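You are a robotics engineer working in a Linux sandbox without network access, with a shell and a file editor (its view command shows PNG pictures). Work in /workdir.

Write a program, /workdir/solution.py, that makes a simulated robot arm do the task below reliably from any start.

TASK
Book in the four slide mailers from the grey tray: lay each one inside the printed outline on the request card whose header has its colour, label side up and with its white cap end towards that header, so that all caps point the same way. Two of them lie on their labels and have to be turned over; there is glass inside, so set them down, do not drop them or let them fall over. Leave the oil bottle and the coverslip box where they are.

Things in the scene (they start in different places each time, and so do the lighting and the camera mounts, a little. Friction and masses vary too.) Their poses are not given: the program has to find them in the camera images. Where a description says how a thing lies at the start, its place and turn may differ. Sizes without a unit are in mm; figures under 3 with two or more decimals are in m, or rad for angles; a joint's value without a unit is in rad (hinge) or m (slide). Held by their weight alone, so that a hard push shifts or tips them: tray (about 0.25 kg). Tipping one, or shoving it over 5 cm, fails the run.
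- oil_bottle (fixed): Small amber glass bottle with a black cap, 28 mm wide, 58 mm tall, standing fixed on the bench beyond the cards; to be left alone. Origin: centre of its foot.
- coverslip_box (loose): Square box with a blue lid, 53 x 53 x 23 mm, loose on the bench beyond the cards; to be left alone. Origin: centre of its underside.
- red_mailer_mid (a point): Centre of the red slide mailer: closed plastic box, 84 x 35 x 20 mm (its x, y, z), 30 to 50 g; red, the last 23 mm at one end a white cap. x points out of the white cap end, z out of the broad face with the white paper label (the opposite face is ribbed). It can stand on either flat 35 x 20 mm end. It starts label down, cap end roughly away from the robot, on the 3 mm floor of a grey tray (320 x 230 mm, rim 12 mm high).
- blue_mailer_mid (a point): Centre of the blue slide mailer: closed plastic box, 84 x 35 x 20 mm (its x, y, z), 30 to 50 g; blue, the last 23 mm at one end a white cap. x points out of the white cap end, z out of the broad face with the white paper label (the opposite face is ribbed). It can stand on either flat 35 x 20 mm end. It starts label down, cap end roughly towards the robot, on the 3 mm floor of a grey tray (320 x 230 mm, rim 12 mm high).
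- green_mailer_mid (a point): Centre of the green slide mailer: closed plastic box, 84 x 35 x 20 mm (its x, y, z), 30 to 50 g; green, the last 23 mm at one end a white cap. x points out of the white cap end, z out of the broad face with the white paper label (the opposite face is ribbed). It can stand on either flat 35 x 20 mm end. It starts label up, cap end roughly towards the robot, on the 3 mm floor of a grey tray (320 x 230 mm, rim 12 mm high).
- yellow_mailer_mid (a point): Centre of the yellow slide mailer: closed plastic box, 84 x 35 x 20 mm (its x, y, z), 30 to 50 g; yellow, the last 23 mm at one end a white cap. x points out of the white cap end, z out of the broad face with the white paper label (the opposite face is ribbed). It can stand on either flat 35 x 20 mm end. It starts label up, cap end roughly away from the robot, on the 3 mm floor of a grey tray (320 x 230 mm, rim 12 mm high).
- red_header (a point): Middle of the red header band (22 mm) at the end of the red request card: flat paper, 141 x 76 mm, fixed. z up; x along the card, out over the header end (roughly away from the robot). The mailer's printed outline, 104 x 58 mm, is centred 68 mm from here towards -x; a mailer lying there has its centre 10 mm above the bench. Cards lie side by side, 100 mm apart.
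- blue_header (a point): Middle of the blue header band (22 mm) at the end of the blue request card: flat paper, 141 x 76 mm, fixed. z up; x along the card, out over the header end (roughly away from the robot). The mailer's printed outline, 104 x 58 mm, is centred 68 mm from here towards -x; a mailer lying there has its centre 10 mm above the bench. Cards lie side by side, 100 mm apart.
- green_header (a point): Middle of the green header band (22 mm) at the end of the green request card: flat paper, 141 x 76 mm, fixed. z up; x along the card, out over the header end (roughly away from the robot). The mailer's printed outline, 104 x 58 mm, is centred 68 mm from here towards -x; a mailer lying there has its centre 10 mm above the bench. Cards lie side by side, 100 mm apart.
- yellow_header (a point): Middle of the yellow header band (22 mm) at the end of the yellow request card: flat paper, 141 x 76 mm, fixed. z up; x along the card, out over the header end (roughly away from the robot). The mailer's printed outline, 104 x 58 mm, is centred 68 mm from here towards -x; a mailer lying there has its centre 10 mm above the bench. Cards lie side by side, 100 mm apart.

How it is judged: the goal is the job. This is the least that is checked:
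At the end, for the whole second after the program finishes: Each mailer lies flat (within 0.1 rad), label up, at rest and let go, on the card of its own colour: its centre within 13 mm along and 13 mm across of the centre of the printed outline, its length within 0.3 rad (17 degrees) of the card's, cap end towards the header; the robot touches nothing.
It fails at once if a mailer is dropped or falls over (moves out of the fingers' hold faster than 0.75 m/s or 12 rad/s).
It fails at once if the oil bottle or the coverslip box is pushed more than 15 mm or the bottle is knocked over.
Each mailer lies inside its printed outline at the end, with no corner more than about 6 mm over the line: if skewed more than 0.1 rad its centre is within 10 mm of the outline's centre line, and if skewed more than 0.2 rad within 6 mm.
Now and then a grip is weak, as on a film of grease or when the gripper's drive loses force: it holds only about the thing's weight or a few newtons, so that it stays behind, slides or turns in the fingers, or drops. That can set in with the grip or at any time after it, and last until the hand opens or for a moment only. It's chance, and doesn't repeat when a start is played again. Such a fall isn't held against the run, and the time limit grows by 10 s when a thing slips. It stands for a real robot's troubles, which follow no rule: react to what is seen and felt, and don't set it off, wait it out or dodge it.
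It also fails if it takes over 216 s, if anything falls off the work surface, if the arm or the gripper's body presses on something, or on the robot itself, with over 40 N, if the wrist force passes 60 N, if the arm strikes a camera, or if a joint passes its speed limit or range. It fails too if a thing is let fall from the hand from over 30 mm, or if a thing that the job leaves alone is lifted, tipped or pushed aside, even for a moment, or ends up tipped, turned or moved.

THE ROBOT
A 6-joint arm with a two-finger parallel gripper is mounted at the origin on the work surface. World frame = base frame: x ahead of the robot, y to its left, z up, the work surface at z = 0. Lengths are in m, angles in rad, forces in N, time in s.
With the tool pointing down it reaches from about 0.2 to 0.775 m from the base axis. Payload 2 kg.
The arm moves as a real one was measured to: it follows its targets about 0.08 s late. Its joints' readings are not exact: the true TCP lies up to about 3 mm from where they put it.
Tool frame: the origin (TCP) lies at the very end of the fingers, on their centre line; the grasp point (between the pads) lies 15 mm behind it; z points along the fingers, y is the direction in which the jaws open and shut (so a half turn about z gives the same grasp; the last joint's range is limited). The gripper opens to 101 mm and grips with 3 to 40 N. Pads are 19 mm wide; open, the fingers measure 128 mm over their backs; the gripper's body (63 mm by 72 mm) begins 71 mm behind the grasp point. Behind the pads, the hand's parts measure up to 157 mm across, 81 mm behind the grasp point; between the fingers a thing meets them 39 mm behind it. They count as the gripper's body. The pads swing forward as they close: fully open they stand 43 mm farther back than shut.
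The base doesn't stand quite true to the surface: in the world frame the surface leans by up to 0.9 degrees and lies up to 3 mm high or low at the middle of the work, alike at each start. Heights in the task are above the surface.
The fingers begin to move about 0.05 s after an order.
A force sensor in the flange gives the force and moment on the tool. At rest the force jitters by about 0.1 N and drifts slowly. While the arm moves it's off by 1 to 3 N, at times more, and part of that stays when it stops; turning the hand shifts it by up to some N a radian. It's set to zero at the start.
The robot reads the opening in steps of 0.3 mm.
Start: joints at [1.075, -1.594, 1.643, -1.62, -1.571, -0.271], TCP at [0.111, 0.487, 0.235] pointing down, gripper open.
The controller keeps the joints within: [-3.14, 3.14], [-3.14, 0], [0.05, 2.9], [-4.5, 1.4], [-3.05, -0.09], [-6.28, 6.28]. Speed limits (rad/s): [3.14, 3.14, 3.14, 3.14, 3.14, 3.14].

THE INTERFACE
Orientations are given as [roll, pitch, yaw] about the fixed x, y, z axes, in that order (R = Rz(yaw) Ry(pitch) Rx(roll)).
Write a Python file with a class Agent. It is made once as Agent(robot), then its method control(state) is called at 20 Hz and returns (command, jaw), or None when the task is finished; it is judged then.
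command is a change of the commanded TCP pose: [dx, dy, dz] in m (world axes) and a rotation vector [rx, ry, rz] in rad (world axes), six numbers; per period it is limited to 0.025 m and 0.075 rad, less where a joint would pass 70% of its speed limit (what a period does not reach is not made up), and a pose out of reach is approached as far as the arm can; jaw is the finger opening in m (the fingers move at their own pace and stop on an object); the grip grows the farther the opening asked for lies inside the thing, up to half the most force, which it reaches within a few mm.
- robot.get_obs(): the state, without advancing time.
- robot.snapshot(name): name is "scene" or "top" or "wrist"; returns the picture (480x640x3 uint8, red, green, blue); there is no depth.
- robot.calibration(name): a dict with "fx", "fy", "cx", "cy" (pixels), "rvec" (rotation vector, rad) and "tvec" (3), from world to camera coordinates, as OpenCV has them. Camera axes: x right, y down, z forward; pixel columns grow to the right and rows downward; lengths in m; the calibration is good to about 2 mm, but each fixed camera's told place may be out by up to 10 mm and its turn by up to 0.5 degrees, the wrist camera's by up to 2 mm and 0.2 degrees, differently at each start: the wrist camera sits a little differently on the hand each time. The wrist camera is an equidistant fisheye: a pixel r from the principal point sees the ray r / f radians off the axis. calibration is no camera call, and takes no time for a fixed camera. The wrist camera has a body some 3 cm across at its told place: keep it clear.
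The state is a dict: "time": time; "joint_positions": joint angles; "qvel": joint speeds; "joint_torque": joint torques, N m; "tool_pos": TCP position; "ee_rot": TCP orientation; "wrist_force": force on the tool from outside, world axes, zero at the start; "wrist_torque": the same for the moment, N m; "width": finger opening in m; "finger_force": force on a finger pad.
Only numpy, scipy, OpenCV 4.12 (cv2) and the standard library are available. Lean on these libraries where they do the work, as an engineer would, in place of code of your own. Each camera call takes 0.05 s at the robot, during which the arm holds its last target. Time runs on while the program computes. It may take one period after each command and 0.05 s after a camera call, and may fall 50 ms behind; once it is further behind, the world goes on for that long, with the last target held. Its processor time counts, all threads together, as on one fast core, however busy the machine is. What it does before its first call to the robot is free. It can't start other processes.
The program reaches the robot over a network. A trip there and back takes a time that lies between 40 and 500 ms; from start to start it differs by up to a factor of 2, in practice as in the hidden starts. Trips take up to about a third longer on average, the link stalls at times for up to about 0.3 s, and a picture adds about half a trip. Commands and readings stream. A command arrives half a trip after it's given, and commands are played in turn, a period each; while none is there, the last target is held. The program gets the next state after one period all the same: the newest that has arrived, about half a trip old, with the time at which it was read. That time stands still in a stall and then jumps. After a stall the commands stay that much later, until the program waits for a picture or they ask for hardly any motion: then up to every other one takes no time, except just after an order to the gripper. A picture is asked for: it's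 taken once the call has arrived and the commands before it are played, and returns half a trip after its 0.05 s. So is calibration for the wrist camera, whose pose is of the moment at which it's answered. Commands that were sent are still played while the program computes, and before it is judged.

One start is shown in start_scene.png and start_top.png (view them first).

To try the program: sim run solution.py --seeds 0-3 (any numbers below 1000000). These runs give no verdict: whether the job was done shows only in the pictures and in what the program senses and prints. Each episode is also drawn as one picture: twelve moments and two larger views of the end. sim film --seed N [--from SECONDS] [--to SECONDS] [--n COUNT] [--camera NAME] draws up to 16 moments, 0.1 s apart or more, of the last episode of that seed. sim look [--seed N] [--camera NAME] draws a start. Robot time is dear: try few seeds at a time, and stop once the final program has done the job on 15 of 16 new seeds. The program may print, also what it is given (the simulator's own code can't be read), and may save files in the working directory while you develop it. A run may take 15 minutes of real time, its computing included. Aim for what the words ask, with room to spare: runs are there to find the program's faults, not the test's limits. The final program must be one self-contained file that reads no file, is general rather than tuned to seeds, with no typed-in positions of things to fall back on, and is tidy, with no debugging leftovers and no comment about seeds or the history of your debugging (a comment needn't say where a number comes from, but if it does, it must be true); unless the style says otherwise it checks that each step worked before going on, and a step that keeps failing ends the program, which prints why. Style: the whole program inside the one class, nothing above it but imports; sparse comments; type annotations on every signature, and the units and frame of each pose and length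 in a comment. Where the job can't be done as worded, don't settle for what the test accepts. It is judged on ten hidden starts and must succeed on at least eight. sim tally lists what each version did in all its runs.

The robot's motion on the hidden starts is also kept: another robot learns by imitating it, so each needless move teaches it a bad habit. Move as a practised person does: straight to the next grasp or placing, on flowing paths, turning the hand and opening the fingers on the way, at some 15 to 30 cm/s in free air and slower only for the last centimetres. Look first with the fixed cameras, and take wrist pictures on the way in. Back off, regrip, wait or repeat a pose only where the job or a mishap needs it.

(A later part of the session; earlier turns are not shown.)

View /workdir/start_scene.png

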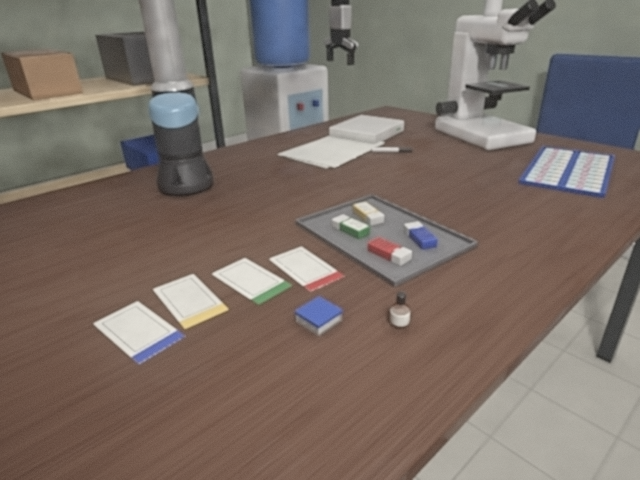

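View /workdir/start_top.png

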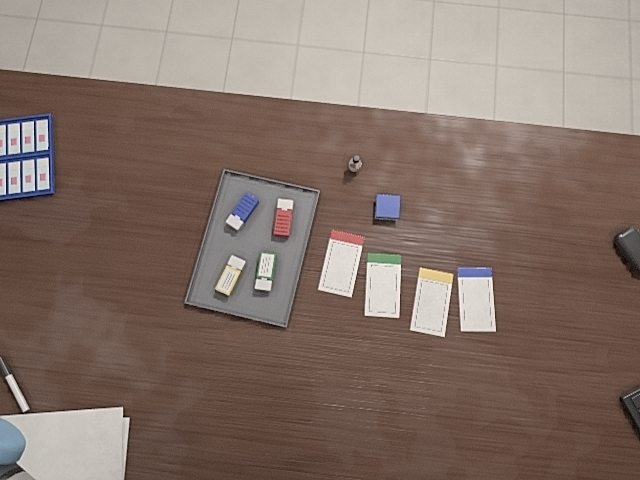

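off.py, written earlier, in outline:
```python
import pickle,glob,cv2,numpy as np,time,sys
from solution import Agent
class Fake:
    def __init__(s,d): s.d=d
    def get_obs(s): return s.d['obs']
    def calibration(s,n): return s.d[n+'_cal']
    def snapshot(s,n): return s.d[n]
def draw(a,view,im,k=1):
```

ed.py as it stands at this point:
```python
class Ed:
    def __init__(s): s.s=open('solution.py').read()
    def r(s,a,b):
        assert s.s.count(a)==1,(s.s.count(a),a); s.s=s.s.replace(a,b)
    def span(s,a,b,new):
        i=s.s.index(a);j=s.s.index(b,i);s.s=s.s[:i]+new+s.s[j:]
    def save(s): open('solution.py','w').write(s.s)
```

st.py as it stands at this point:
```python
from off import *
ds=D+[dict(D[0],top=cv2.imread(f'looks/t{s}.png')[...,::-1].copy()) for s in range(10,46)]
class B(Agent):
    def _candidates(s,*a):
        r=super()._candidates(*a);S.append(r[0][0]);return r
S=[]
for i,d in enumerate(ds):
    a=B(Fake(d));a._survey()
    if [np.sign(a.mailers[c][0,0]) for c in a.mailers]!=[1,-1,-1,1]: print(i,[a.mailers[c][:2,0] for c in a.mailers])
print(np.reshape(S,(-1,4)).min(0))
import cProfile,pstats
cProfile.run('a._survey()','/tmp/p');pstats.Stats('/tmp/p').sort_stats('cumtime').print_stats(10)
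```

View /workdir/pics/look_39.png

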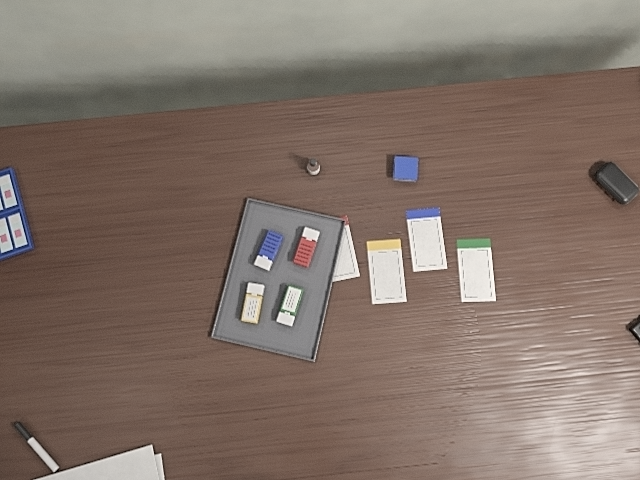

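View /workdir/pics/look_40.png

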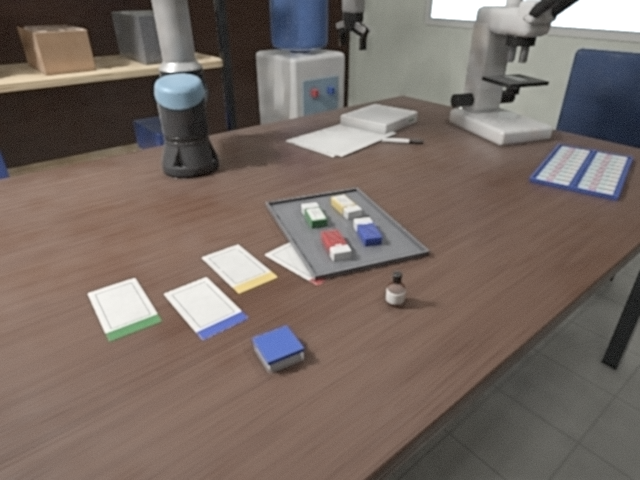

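```bash
cd /workdir && cp pics/look_39.png looks/t111.png; time (for s in $(seq 200 319); do f=$(sim look --seed $s --camera top | awk '{print $2}'); mv $f looks/t$s.png; done); cat > ov.py <<'EOF'
from off import *
import re
from itertools import product
out=[]
for f in sorted(glob.glob('looks/t*.png'),key=lambda f:int(re.findall(r'\d+',f)[0])):
    s=int(re.findall(r'\d+',f)[0]);a=Agent(Fake(dict(D[0],top=cv2.imread(f)[...,::-1].copy())))
    try: a._survey()
    except RuntimeError as e: print(s,e);continue
    fp=np.array(list(product(np.linspace(-1,1,15),(-1,1),[0])))*a.HALF
    m=min(a._tray_margin(a._apply(c,fp)[:,:2]).min() for c in a.cards.values());out.append(m)
    ok=[(round(a.mailers[c][2,2]),np.sign(a.mailers[c][0,0])) for c in a.mailers]==[(-1,1),(-1,-1),(1,-1),(1,1)]
    ys=np.diff(sorted(c[1,3] for c in a.cards.values()))
    if m<.02 or not ok or abs(ys-.1).max()>.012: print(s,round(m*1e3),ok,ys)
print(len(out))
EOF
python ov.py
```

```text
19 -11 True [0.093 0.111 0.092]
22 104 True [0.102 0.098 0.114]
25 144 True [0.105 0.087 0.104]
29 67 True [0.115 0.093 0.114]
33 11 True [0.099 0.104 0.092]
37 167 True [0.107 0.093 0.113]
45 53 True [0.117 0.094 0.11 ]
111 the red card cannot be found
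204 84 True [0.112 0.097 0.1  ]
208 56 True [0.097 0.096 0.113]
209 117 True [0.093 0.101 0.113]
211 89 True [0.108 0.085 0.106]
212 9 True [0.1   0.088 0.106]
214 -2 True [0.111 0.118 0.073]
215 -8 True [0.095 0.098 0.096]
216 8 True [0.108 0.097 0.108]
218 8 True [0.095 0.101 0.091]
219 -19 True [0.106 0.091 0.109]
220 100 True [0.097 0.095 0.087]
224 -33 True [0.104 0.101 0.093]
227 55 True [0.088 0.102 0.097]
230 1 True [0.1   0.109 0.088]
234 6 True [0.105 0.093 0.109]
235 6 True [0.096 0.099 0.102]
239 -3 True [0.102 0.114 0.096]
241 196 True [0.098 0.113 0.099]
242 218 True [0.114 0.092 0.113]
244 11 True [0.103 0.1   0.093]
248 47 True [0.097 0.092 0.118]
251 150 True [0.093 0.101 0.087]
253 191 True [0.1   0.085 0.103]
254 87 True [0.115 0.088 0.106]
256 222 True [0.098 0.113 0.091]
258 95 True [0.113 0.089 0.104]
262 -13 True [0.108 0.105 0.098]
269 1 True [0.104 0.109 0.087]
271 8 True [0.105 0.1   0.101]
277 55 True [0.115 0.1   0.093]
285 106 True [0.101 0.073 0.12 ]
290 -14 True [0.113 0.085 0.109]
292 234 True [0.093 0.114 0.094]
296 36 True [0.106 0.088 0.109]
297 19 True [0.102 0.096 0.105]
299 178 True [0.114 0.105 0.091]
300 48 True [0.109 0.104 0.085]
301 54 True [0.114 0.102 0.098]
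303 -2 True [0.099 0.105 0.096]
307 47 True [0.118 0.089 0.107]
310 82 True [0.098 0.085 0.111]
311 94 True [0.115 0.106 0.084]
313 17 True [0.098 0.103 0.096]
314 2 True [0.1   0.094 0.1  ]
156

real	4m0.276s
user	0m4.965s
sys	0m1.525s
```

```bash
cd /workdir && cat > ov2.py <<'EOF'
from off import *
ims=[]
for s in sys.argv[1:]:
    im=cv2.imread(f'looks/t{s}.png');a=Agent(Fake(dict(D[0],top=im[...,::-1].copy())))
    try: a._survey()
    except RuntimeError as e: print(s,e)
    im=cv2.resize(im,None,fx=1.6,fy=1.6,interpolation=cv2.INTER_CUBIC);draw(a,a._top_view(),im,1.6);im=im[220:620,300:800].copy();cv2.putText(im,s,(5,20),0,.7,(0,255,0),2);ims.append(im)
ims+=[0*ims[0]]*(-len(ims)%4)
cv2.imwrite('m.png',np.vstack([np.hstack(ims[i:i+4]) for i in range(0,len(ims),4)]))
EOF
python ov2.py 19 111 219 224 262 290 214 215 239 303 285 269
```

View /workdir/m.png

```text
111 the red card cannot be found
```

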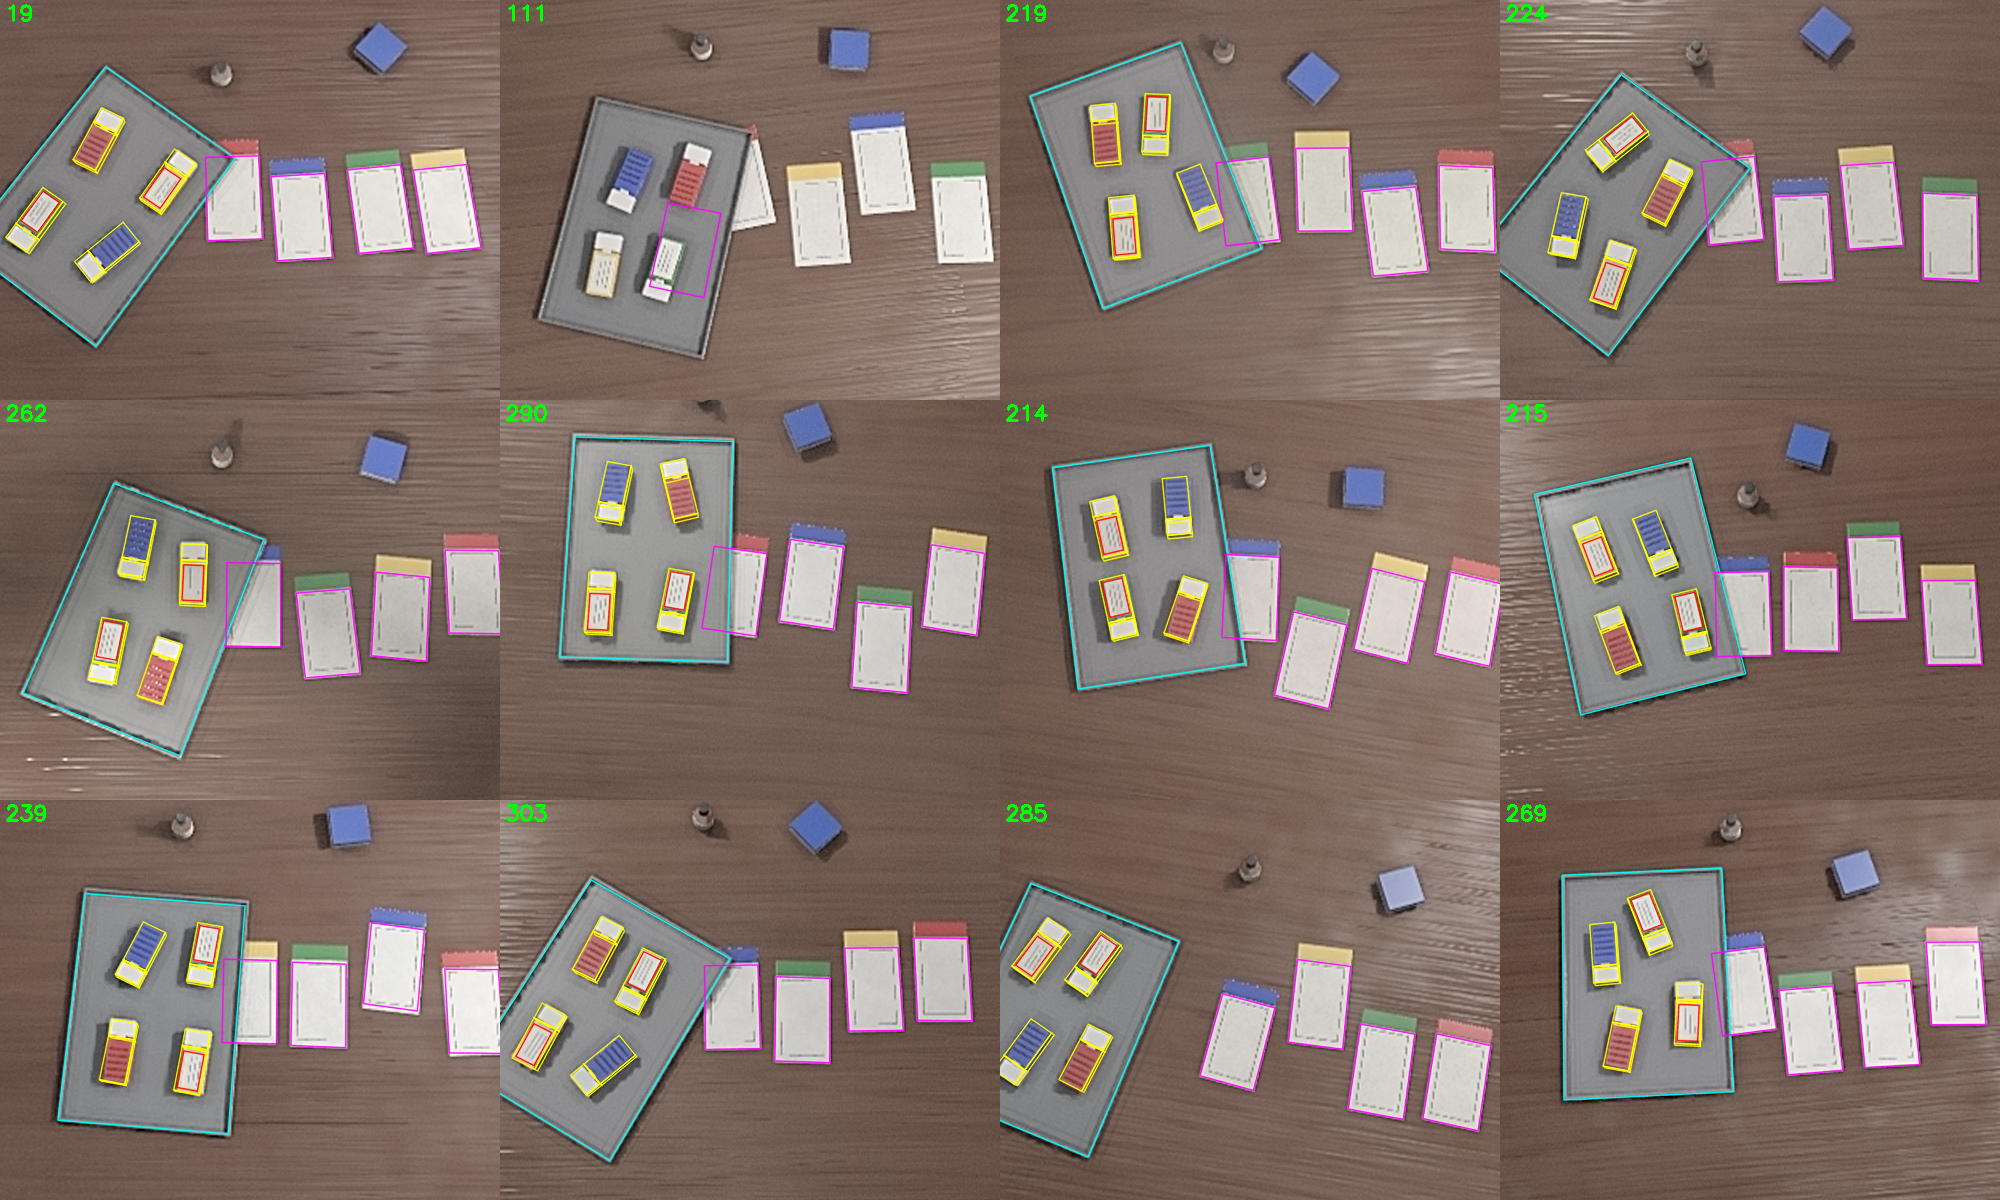

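```bash
cd /workdir && cp solution.py sol_v46.py && cat > e_t4.py <<'EOF'
from ed import Ed
e=Ed()
r=e.r
r("""    TRAY_FLOOR, TRAY_RIM = 0.003, 0.012  # m above the bench
""","""    TRAY_FLOOR, TRAY_RIM = 0.003, 0.012  # m above the bench
    TRAY_TRAVEL = 0.04  # m by which the tray may be slid off a card
""")
r("""        self.tray = np.eye(4)  # pose
""","""        self.tray = np.eye(4)  # pose
        self.tray_slid = 0.0  # m
""")
r("""            trouble = yield from self._handle(colour""","""            if self._covered(colour) and self._up_axis(self.mailers[colour]) != 0:
                yield from self._uncover(colour)
            trouble = yield from self._handle(colour""")
r('''"""Standing mailers come first, hemmed-in ones last; otherwise label up first, then the nearest."""''',
  '''"""Standing mailers come first, then those label up, then the nearest; hindered ones come last."""''')
r("""        return -9.0 if self._up_axis(pose) == 0 else distance - pose[2, 2] + 4 * (room < 0)
""","""        hindrance = 4 * (room < 0) + 3 * self._covered(colour)
        return -9.0 if self._up_axis(pose) == 0 else distance - pose[2, 2] + hindrance

    def _covered(self, colour: str) -> bool:
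        return self._tray_gap(self._goal(colour)) < 0.005

    def _uncover(self, colour: str) -> Steps:
        \"\"\"Slides the tray off the card, with the shut fingers inside its far rim.\"\"\"
        for _ in range(3):
            before, card = self.tray, self.cards[colour]
            travel = min(0.022 - self._tray_gap(card), self.TRAY_TRAVEL - self.tray_slid)  # m
            if travel < 0.005 or not self._covered(colour):
                break
            print(f"The tray lies on the {colour} card; sliding it {1000 * travel:.0f} mm aside")
            away = before[:3, 1] * np.sign((before - card)[:3, 3] @ before[:3, 1])
            gap = 0.008  # m between the fingers and the rim
            middle = before[:2, 3] + (self.TRAY[2] - self.TRAY_WALL - gap - self.PAD) * away[:2]
            options = np.array(list(product((0, 0.02, -0.02, 0.04, -0.04), (0, np.pi))))  # m along the rim, rad
            hands = np.array([[*(middle + shift * before[:2, 0]), self._floor(middle) + 0.006,
                               np.arctan2(away[1], away[0]) + turn, 0.0] for shift, turn in options])
            hands, cost = self._extend(self.hand, 30 * np.abs(options[:, 0]), self._tool_of(hands), 0.0, "")
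            if cost.min() > 30:
                raise RuntimeError(f"there is no room to slide the tray off the {colour} card")
            hook = hands[np.argmin(cost)]
            path = [self._backed_off(self.hand), self._backed_off(hook)]
            yield from self._move([(hand, self.FAST) for hand in (path[0], self._arch(*path), path[1])], 0.002)
            touch = yield from self._feel_down([(hook, self.NEAR)], hook[2] - 0.003, hook[2] - 0.006)
            hook[2] = hook[2] - 0.003 if touch is None else touch + 0.002
            pulled, released = (hook + np.r_[way * away[:2], 0, 0, 0] for way in (gap + travel, travel))
            yield from self._move([(hook, self.NEAR), (pulled, 2 * self.CREEP)])
            lookout = np.r_[before[:2, 3] + travel * away[:2], 0.12, hook[3:]]  # a hand
            path = [(released, self.NEAR), (self._backed_off(released), self.FAST), (lookout, self.FAST)]
            yield from self._move(path, 2 * self.HALF[1] + self.SLACK)
            view = self._wrist_view()
            starts = [self._pose(before[:3, :3], before[:3, 3] + share * travel * away) for share in (1, 0.5, 0)]
            tray, support = max((self._fit_tray(view, start, 0.04) for start in starts), key=itemgetter(1))
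            if support < 0.5:
                raise RuntimeError("the tray cannot be found after sliding it")
            for other, pose in self.mailers.items():
                if self._tray_margin(pose[:2, 3]) < 0:
                    self.mailers[other] = tray @ np.linalg.inv(before) @ pose
            self.tray = tray
            self.tray_slid += np.linalg.norm((tray - before)[:2, 3])
            self._sight_cards(view, colour)
        if self._tray_gap(self._goal(colour)) < 0:
            raise RuntimeError(f"the tray cannot be slid far enough off the {colour} card")
""")
r("""    TRAY_TRAVEL = 0.04 ""","""    TRAY_WALL = 0.003  # m thick
    TRAY_TRAVEL = 0.04 """)
r("""        shifts = np.array(list(product(along, across, [0])))
        footprint = np.array(list(product(np.linspace(-1, 1, 15), (-1, 1), [0]))) * self.HALF
        room = self._tray_margin(self._apply(card, shifts[:, None] + footprint)[..., :2]).min(axis=1)
""","""        shifts = np.array(list(product(along, across, [0])))
        room = np.array([self._tray_gap(card @ self._pose(np.eye(3), shift)) for shift in shifts])
""")
r("""    def _floor(self, spot""","""    def _tray_gap(self, pose: np.ndarray) -> float:
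        \"\"\"Distance (m) from the tray to a mailer lying at `pose`; negative if they overlap.\"\"\"
        footprint = np.mgrid[-1:1:15j, -1:1:3j].reshape(2, -1).T * self.HALF[:2]  # m, mailer frame
        return float(self._tray_margin(footprint @ pose[:2, :2].T + pose[:2, 3]).min())

    def _floor(self, spot""")
r("""            start = before.copy()
            start[2, 3] = self._bench(before[:2, 3])
            sigmas = [0.005, 0.005, 0.001, 0.003, 0.003, 0.01]  # m, rad, world axes
            tray, support = self._fit(view, "grey", start, np.eye(3), sigmas, 12)
            if support > 0.6:
                self.tray = tray
                self._correct_rough(before, tray)
""","""            tray, support = self._fit_tray(view, before, 0.01)
            if support > 0.6:
                self.tray = tray
                self._correct_rough(before, tray)

    def _fit_tray(self, view: View, guess: np.ndarray, yaw_sigma: float) -> tuple[np.ndarray, float]:
        start = self._pose(guess[:3, :3], np.r_[guess[:2, 3], self._bench(guess[:2, 3])])
        sigmas = [0.005, 0.005, 0.001, 0.003, 0.003, yaw_sigma]  # m, rad, world axes
        return self._fit(view, "grey", start, np.eye(3), sigmas, 12)
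""")
r("""            score, self.cards[colour] = self._match_flat(grid, layers, np.linspace(-0.45, 0.45, 7))
            if score < 0.04:
                raise RuntimeError(f"the {colour} card cannot be found")
            grey[self._covers(grid, self.cards[colour], self.PAPER)] = 0
""","""            score, card = self._match_flat(grid, layers, np.linspace(-0.45, 0.45, 7))
            if score > 0.04:
                self.cards[colour] = card
                grey[self._covers(grid, card, self.PAPER)] = 0
""")
r("""        beside_tray = self._without(view, [self._tray_box()])
""","""        self.cards = {colour: card for colour, card in self.cards.items() if self._tray_margin(card[:2, 3]) > 0}
        for colour in self.COLOURS:
            if colour not in self.cards:
                self.cards[colour] = self._match_covered(grid, white, colour)
        beside_tray = self._without(view, [self._tray_box()])
""")
r("""    def _bench_map(self""","""    def _match_covered(self, grid: np.ndarray, white: np.ndarray, colour: str) -> np.ndarray:
        \"\"\"Pose of the fourth card, from the paper that shows between the tray and the other three.\"\"\"
        if len(self.cards) == 3:
            row = np.array([card[:2, 3] for card in self.cards.values()])  # m, world frame
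            taken = np.any([self._covers(grid, card, self.PAPER, 0.004) for card in self.cards.values()], axis=0)
            near = np.linalg.norm(grid[..., None, :2] - row, axis=-1).min(axis=-1) < 0.2
            paper = np.clip((white - np.median(white)) / (np.median(white[taken]) - np.median(white)), 0, 1)
            layer = np.where(self._tray_margin(grid[..., :2]) < 0.002, 0.4, paper * ~taken) * near
            score, card = self._match_flat(grid, [(layer, self.PAPER)], np.linspace(-0.3, 0.3, 9))
            if score > 0.25 and np.linalg.norm(row - card[:2, 3], axis=1).min() < 0.15:
                return card
        raise RuntimeError(f"the {colour} card cannot be found")

    def _bench_map(self""")
e.save()
EOF
python e_t4.py; awk 'length>120' solution.py; python ov2.py 19 111 219 224 262 290 214 215; cat > ov3.py <<'EOF'
from off import *
for s in (19,111,219,224,262,290,214,215,239,303,269,230,314):
    im=cv2.imread(f'looks/t{s}.png');a=Agent(Fake(dict(D[0],top=im[...,::-1].copy())));a._survey()
    c=min(a.cards,key=lambda c:a._tray_gap(a.cards[c]));v=a._top_view();grid,b=a._bench_map(v);card=a.cards.pop(c)
    f=a._match_flat;sc=[]
    a._match_flat=lambda *x:(sc.append(f(*x)),sc[-1])[1]
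    p=a._match_covered(grid,a._tint(b,'white'),c);a.cards[c]=card
    print(s,c,'gap %.0f %.0f'%(a._tray_gap(card)*1e3,a._tray_gap(a._goal(c))*1e3),round(sc[0][0],2),(p-card)[:2,3]*1e3,round(p[1,0]-card[1,0],2),round(card[1,0],2))
EOF
python ov3.py
```

View /workdir/m.png

```text
19 red gap -11 2 0.65 [1.968 1.385] -0.0 -0.07
111 red gap -35 -23 0.39 [2.84  0.966] -0.02 0.1
219 green gap -19 -7 0.4 [ 0.397 -3.56 ] -0.02 0.02
224 red gap -33 -24 0.47 [-2.712 -0.967] 0.0 -0.0
262 blue gap -13 -1 0.57 [2.141 0.423] 0.04 -0.12
290 red gap -14 -4 0.44 [-0.073  0.533] 0.02 -0.24
214 blue gap -2 9 0.57 [-0.771 -2.042] 0.0 -0.15
215 blue gap -8 3 0.58 [1.754 0.253] 0.01 -0.08
239 yellow gap -3 7 0.48 [ 0.988 -0.144] 0.05 -0.13
303 blue gap -2 11 0.69 [ 2.565 -1.998] 0.01 -0.08
269 blue gap 1 11 0.56 [1.671 0.328] 0.05 0.03
230 blue gap 1 11 0.57 [-0.784 -2.777] -0.06 0.06
314 red gap 2 13 0.65 [-1.448 -2.799] 0.03 -0.18
```

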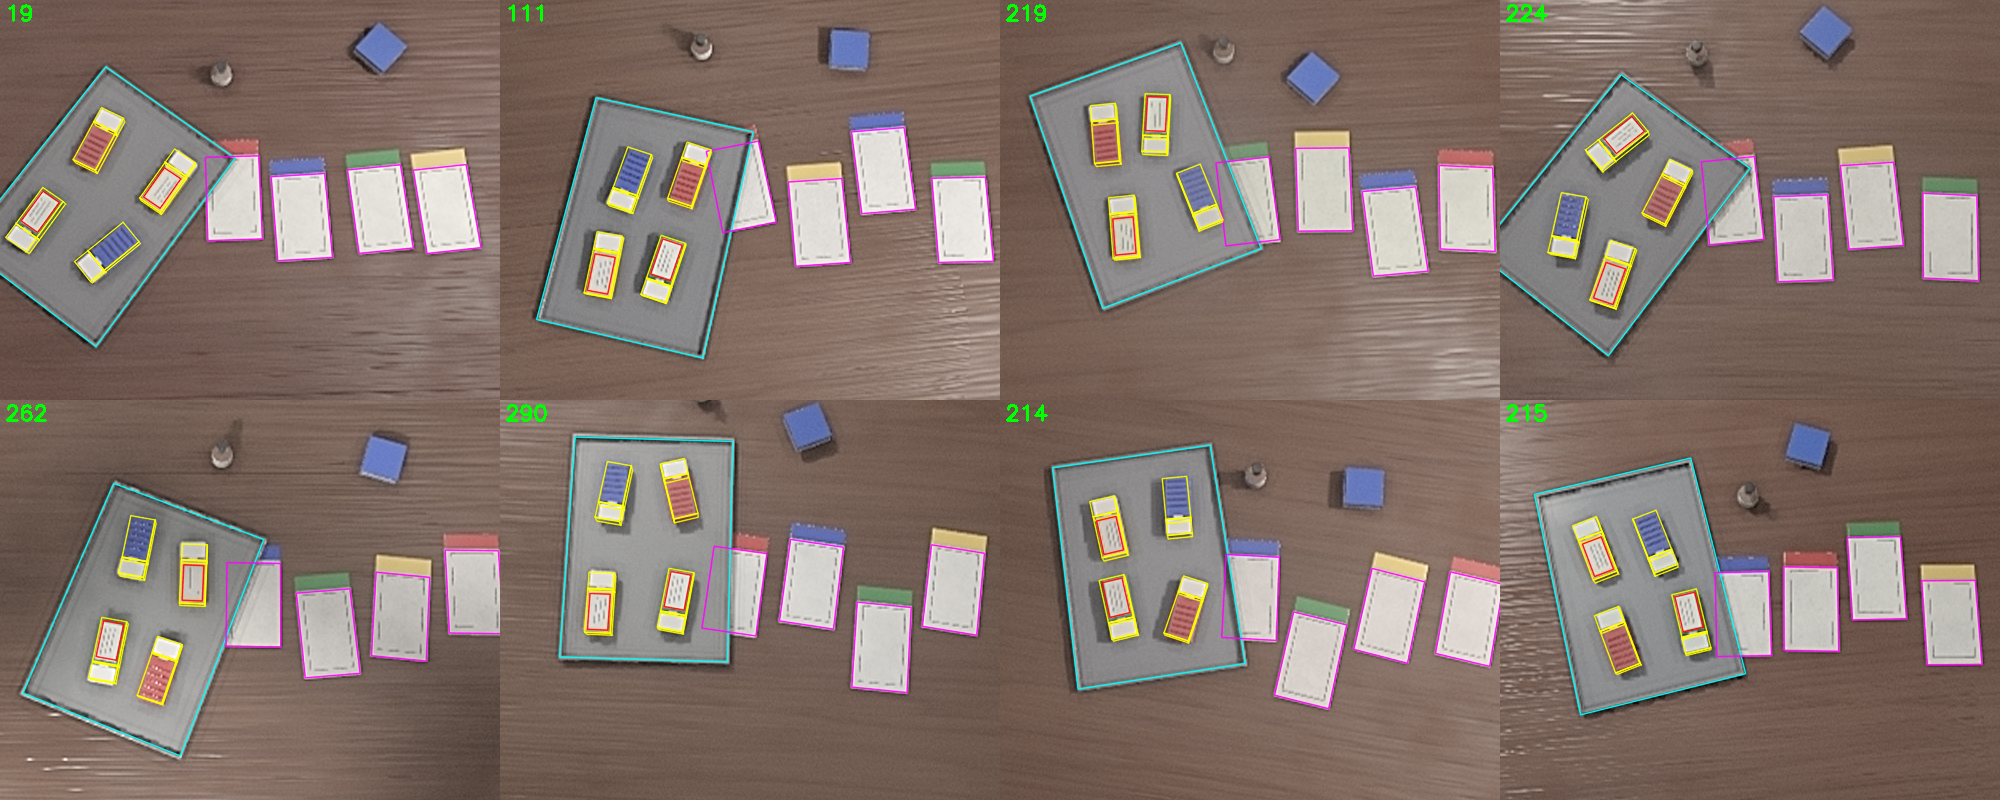

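```bash
cd /workdir && cat > t4.py <<'EOF'
_B2=Agent
class Agent(_B2):
    def _uncover(s,c):
        b=s.tray.copy();n=len(s.L);s.say('uncover',c,s._tray_gap(s.cards[c])*1e3,s._tray_gap(s._goal(c))*1e3)
        yield from super()._uncover(c)
        s.say('uncovered',(s.tray-b)[:2,3]*1e3,np.degrees(Rotation.from_matrix(s.tray[:3,:3]@b[:3,:3].T).as_rotvec()),s.tray_slid*1e3,s._tray_gap(s.cards[c])*1e3,s._tray_gap(s._goal(c))*1e3,[round(f[2],2) for f in s.V[-1]['fits']])
        for l in s.L[n::6]: s.say('   ',round(l[0]['time'],1),np.array(l[0]['tool_pos'])*1e3,np.array(l[0]['wrist_force']),round(l[0]['width']*1e3,1))
EOF
sh dev.sh 111 t4.py; sh dev.sh 224 t4.py
```

```text
seed 111: ran (53.65 s, 0.74 s of it while the program computed)
  peaks (forces smoothed over 0.04 s; joint_speed as a share of its limit): {'wrist_N': 14.57, 'joint_speed': 0.58}
  printed:
    /workdir/data/r35747.pkl
    3.5   sight yellow True [-2.2 11.1 -3.2] [-0.1 -0.2  0.8] [0.96] oncard 
    3.5   tray [-0.   1.5 -3.3] 0.85
    3.5     cards ('y', [1.2, 2.1, -0.4]) [0.97]
    3.5 grasp yellow [470. 146.   2. 165.   0.] -> [ 503. -152.    9.] [178.   0.] 0.00s
    6.9   held False [0.5 1.4 0.4] pitch -0.7 [0.91, 0.94] w 34.4 F 19.1
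    6.9     cards ('g', [0.0, -1.9, 0.1]) ('y', [-0.9, -3.3, -1.2]) [0.93, 0.97]
    8.7   sight yellow True [-0.1 -0.2 -1.7] [ 0.1 -0.3  0.3] [0.9] oncard [-0.1 -0.3  8.7]
    8.7   down dz -1.1 peak 14.3 t 1.4 ff 7.8 bench [-1.8  0.3 -3.9]
    10.5   sight green True [-4.2 -1.6 -1.3] [-0.1 -0.2  0.7] [0.96] oncard 
    10.5 grasp green [455.  66.   4. 157.   0.] -> [ 486. -352.   10.] [-4.  0.] 0.00s
    15.0   held False [-0.4  0.3  0.2] pitch -0.5 [0.85, 0.91] w 34.4 F 18.5
    15.0     cards ('b', [7.4, -2.5, -0.4]) ('g', [3.1, -3.4, -1.0]) [0.93, 0.97]
    16.6   sight green True [-0.5 -0.4 -0.8] [0.1 0.2 0.3] [0.97] oncard [-0.4 -0.4  9.9]
    16.6   down dz 1.3 peak 11.7 t 1.1 ff 7.4 bench [-1.6  0.1 -3.9]
    19.3   sight blue True [-1.7  1.3 -3.1] [ 0.2  0.3 -3.7] [0.94] oncard 
    19.3 grasp blue [579. 104.   8. -28.  32.] -> [585. 101.  43.] [-31. -58.] 0.02s
    22.9   held False [-0.1  0.1 -0.1] pitch 1.5 [0.74, 0.76] w 34.4 F 19.2
    24.0   down dz 2.0 peak 13.2 t 1.1 ff 7.3 bench [-1.5  0.5 -3.6]
    26.3   sight blue True [ 0.7  0.2 -0.1] [ 0.1 -0.1  0.5] [0.85] oncard 
    26.3 grasp blue [586. 101.  34. -30.  44.] -> [ 570. -257.    9.] [ -1. -46.] 0.01s
    28.8   held False [ 0.5 -0.   0.3] pitch -0.1 [0.95, 0.95] w 34.1 F 18.9
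    30.3   sight blue True [ 1.3 -0.4 -0.1] [-0.   0.  -0.3] [0.94] oncard [ 1.3 -0.3  9.9]
    30.3   down dz 1.2 peak 9.3 t 1.1 ff 6.8 bench [-1.5  1.3 -4. ]
    30.3 uncover red -33.66597966583239 -21.653832610359483
    The tray lies on the red card; sliding it 40 mm aside
    37.2 uncovered [14.8 38.2] [0.  0.  0.2] 41.00003496534392 7.7477452967286835 15.213376782406653 [0.94, 0.5, 0.52]
    37.2     29.9 [ 579.3 -257.4   10.8] [-2.5 -1.  10.7] 34.6
    37.2     30.6 [ 578.5 -257.1   10.2] [-0.  -1.9  1.3] 49.1
    37.2     30.9 [ 566.6 -251.4   44.7] [ 0.7 -2.8  0.9] 49.1
    37.2     31.2 [ 559.5 -189.7   71.9] [ 1.4 -3.2  1.7] 49.1
    37.2     31.5 [ 557.8 -128.8   81.1] [-1.9 -5.2  0.2] 49.1
    37.2     31.8 [556.3 -55.8  90.7] [ 0.1 -2.1  1.4] 37.8
    37.2     32.1 [554.   34.5  84.5] [ 0.  -2.6  1. ] 2.0
    37.2     32.4 [552.1 113.   74.4] [ 0.7 -0.9  1.4] 2.0
    37.2     32.7 [550.5 169.9  67.1] [ 0.6 -0.2  0.4] 2.0
    37.2     33.0 [550.7 171.6  61. ] [ 0.3 -0.2  1.3] 2.0
    37.2     33.3 [550.6 171.5  32.1] [-0.2  0.2  0.7] 2.0
    37.2     33.6 [550.4 171.5   6.9] [ 0.9 -0.8  0.8] 2.0
    37.2     33.9 [550.5 171.5   6. ] [ 0.8 -0.4  0.7] 2.0
    37.2     34.2 [550.5 171.5   3.9] [ 0.1 -0.7  0.5] 2.0
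    37.2     34.5 [550.7 172.2   3.9] [ 0.2 -0.7  0.9] 2.0
    37.2     34.8 [553.4 180.    3.9] [-0.2 -1.6  0.8] 2.0
    37.2     35.1 [557.3 191.6   3.9] [-0.7 -1.8  0.2] 2.0
    37.2     35.4 [561.1 203.    3.9] [-0.5 -1.6  1.6] 2.0
    37.2     35.7 [564.5 213.1   4. ] [-0.3 -2.1  0.9] 2.0
    37.2     36.0 [565.8 216.9   4. ] [-0.3 -2.   1.3] 2.0
    37.2     36.3 [563.8 212.4  14.1] [ 0.  -1.1 -0.9] 2.0
    37.2     36.6 [555.9 187.1  75.2] [ 1.3 -0.8 -0.1] 7.1
    39.4   sight red True [-3.3  0.8 -5. ] [-0.4 -0.8 -0.1] [0.98] oncard 
    39.4 grasp red [605.  51.   9. 156.  47.] -> [597.  55.  43.] [ 95. -44.] 0.02s
    43.4   held False [-0.6 -0.4 -0.3] pitch 0.4 [0.93, 0.9] w 34.4 F 21.5
    44.7   down dz -0.4 peak 14.7 t 1.3 ff 7.6 bench [-1.8 -1.1 -5. ]
    46.7   sight red True [ 1.  -1.1  0. ] [ 0.  -0.1  0.1] [0.71] oncard 
    46.7 grasp red [598.  53.  35.  95.  51.] -> [563. -60.   8.] [  5. -39.] 0.00s
    49.9   held False [0.2 0.2 0.3] pitch -0.6 [0.96, 0.96] w 34.1 F 19.7
    51.2   sight red True [ 1.  -0.3  0.3] [-0.   0.1 -0.8] [0.97] oncard [-3.  -6.8  8.9]
    51.2   down dz 1.6 peak 11.3 t 1.1 ff 6.2 bench [-1.7 -0.6 -4.9]
    All four mailers are booked in
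seed 111 drawn, picture: /workdir/pics/film_47_111.png
1 run
seed 224: ran (52.85 s, 0.68 s of it while the program computed)
  peaks (forces smoothed over 0.04 s; joint_speed as a share of its limit): {'wrist_N': 13.73, 'joint_speed': 0.58}
  printed:
    /workdir/data/r26417.pkl
    3.3   sight yellow True [ 3.3 -2.5 -2.8] [-0.  -0.   0.2] [0.97] oncard 
    3.3   tray [ 1.3  0.6 -3.4] 0.96
    3.3     cards ('b', [-2.8, 0.6, -0.7]) [0.97]
    3.3 grasp yellow [433. 109.   2. 164.   0.] -> [ 532. -242.    9.] [184.   0.] 0.00s
    7.1   held False [0.6 2.7 0.6] pitch -0.2 [0.95, 0.96] w 34.4 F 18.5
    7.1     cards ('g', [-1.1, -0.3, -1.1]) ('y', [-0.3, -4.7, -1.4]) [0.93, 0.97]
    8.6   sight yellow True [ 0.1  0.4 -1.1] [-0.  -0.1  0.5] [0.96] oncard [0.1 0.4 9.3]
    8.6   down dz 0.4 peak 6.5 t 1.1 ff 7.2 bench [-1.5  1.  -1.8]
    10.8   sight green True [ 2.5  3.2 -0.6] [-0.4 -0.3 -0.7] [0.91] oncard 
    10.8 grasp green [614. 106.   5. 131.   0.] -> [ 489. -354.    9.] [-2.  0.] 0.00s
    14.8   held False [0.5 0.4 0.3] pitch 0.2 [0.91, 0.91] w 34.4 F 19.8
    14.8     cards ('g', [1.4, -3.8, -0.0]) [0.93]
    16.1   sight green True [ 0.2 -0.5 -0.3] [-0.   0.   0.4] [0.95] oncard [ 0.3 -0.5 10. ]
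    16.1   down dz 0.8 peak 11.6 t 1.1 ff 7.2 bench [-1.3  2.1 -1.3]
    19.0   sight blue True [ 3.3 -1.8 -3.7] [ 0.1  0.2 -0. ] [0.94] oncard 
    19.0 grasp blue [491. 169.  10.  -8.  46.] -> [500. 167.  43.] [-28. -44.] 0.02s
    22.4   held False [0.2 0.1 0.3] pitch 0.2 [0.71, 0.83] w 34.4 F 18.6
    23.7   down dz -0.0 peak 11.8 t 1.2 ff 7.4 bench [-1.7  2.5 -2.8]
    25.8   sight blue True [-0.1  1.  -0.6] [0.1 0.1 0.6] [0.73] oncard 
    25.8 grasp blue [498. 169.  35. -27.  58.] -> [ 487. -147.    9.] [  2. -32.] 0.01s
    28.3   held False [ 0.6 -0.2  0.4] pitch -0.3 [0.91, 0.91] w 34.1 F 20.6
    29.9   sight blue True [ 1.3 -0.2 -0.5] [0.  0.2 0.2] [0.97] oncard [ 1.3 -0.3  8.9]
    29.9   down dz -0.1 peak 11.3 t 1.3 ff 6.7 bench [-1.7  2.5 -2.8]
    29.9 uncover red -32.13274528235817 -25.14537265196942
    The tray lies on the red card; sliding it 40 mm aside
    36.3 uncovered [26.4 30.4] [ 0.  -0.   0.2] 40.22233970676538 0.29658593577623626 12.775359887492607 [0.96, 0.5, 0.5]
    36.3     29.6 [ 493.6 -147.4    6.9] [-1.7  2.5 13. ] 34.6
    36.3     30.1 [ 492.5 -147.1    6.7] [ 2.2  0.6 -0.4] 48.8
    36.3     30.4 [ 485.5 -140.3   48.4] [ 1.1  0.6 -0.4] 49.1
    36.3     30.8 [500.9 -77.   75.6] [1.4 0.3 0.1] 49.1
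    36.3     31.1 [523.8  -0.1  89.4] [ 1.8 -0.6  1.4] 44.9
    36.3     31.3 [546.7  77.1  84.6] [0.1 1.5 0. ] 8.0
    36.3     31.6 [570.2 156.4  71.4] [ 1.9  0.9 -1.4] 2.0
    36.3     31.9 [577.9 183.2  66.8] [ 0.3 -0.1 -0.2] 2.0
    36.3     32.3 [578.1 183.2  51.4] [ 0.8 -0.9  1.2] 2.0
    36.3     32.6 [577.9 183.1  18.6] [1.  1.3 0.2] 2.0
    36.3     32.9 [577.9 183.1   6.9] [0.2 0.5 0.3] 2.0
    36.3     33.2 [577.9 183.1   5.2] [ 0.5 -0.   0.5] 2.0
    36.3     33.5 [577.9 183.1   3.9] [0.2 0.3 0.7] 2.0
    36.3     33.7 [578.8 184.3   4. ] [-0.6  0.2  0.7] 2.0
    36.3     34.1 [585.5 193.2   4. ] [-0.2 -0.8  0.9] 2.0
    36.3     34.4 [592.7 202.8   4. ] [-0.8 -1.7  1.5] 2.0
    36.3     34.7 [599.9 212.4   4. ] [-0.7 -1.5  1.1] 2.0
    36.3     35.0 [605.9 220.4   4. ] [ 0.3 -1.5  1.3] 2.0
    36.3     35.3 [606.5 221.2   4. ] [ 0.6  0.3 -0.5] 2.0
    36.3     35.5 [602.2 215.9  25.1] [ 0.3 -0.5 -1.2] 2.0
    36.3     35.9 [576.1 180.4  89.7] [-0.2  0.9  0.2] 18.7
    38.4   sight red True [-0.1  0.6 -1.9] [-0.  -0.  -0.9] [0.96] oncard 
    38.4     cards ('r', [-1.6, -2.2, 0.1]) [0.95]
    38.4 grasp red [582.  61.  12. -25. -46.] -> [574.  64.  43.] [-85.  44.] 0.02s
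    42.2   held False [-0.2  0.1  0. ] pitch -0.1 [0.79, 0.95] w 34.1 F 21.2
    43.8   down dz -2.7 peak 13.1 t 1.6 ff 6.9 bench [-1.8  1.6 -3.2]
    45.9   sight red True [ 1.4 -2.4  1.1] [-0.2 -0.2  0.6] [0.97] oncard 
    45.9 grasp red [575.  60.  37. -84. -58.] -> [535. -62.   8.] [-175.   32.] 0.00s
    49.2   held False [-0.4 -0.2 -0. ] pitch 0.1 [0.94, 0.94] w 34.1 F 21.6
    49.2     cards ('r', [-1.6, -0.1, -3.0]) [0.93]
    50.5   sight red True [ 0.  -0.4 -2. ] [ 0.  -0.1  0.5] [0.98] oncard [-8.  -6.8  9.3]
    50.5   down dz 1.3 peak 12.2 t 1.1 ff 6.5 bench [-1.8  1.5 -3.2]
    All four mailers are booked in
seed 224 drawn, picture: /workdir/pics/film_48_224.png
1 run
```

View /workdir/pics/film_47_111.png

View /workdir/pics/film_48_224.png

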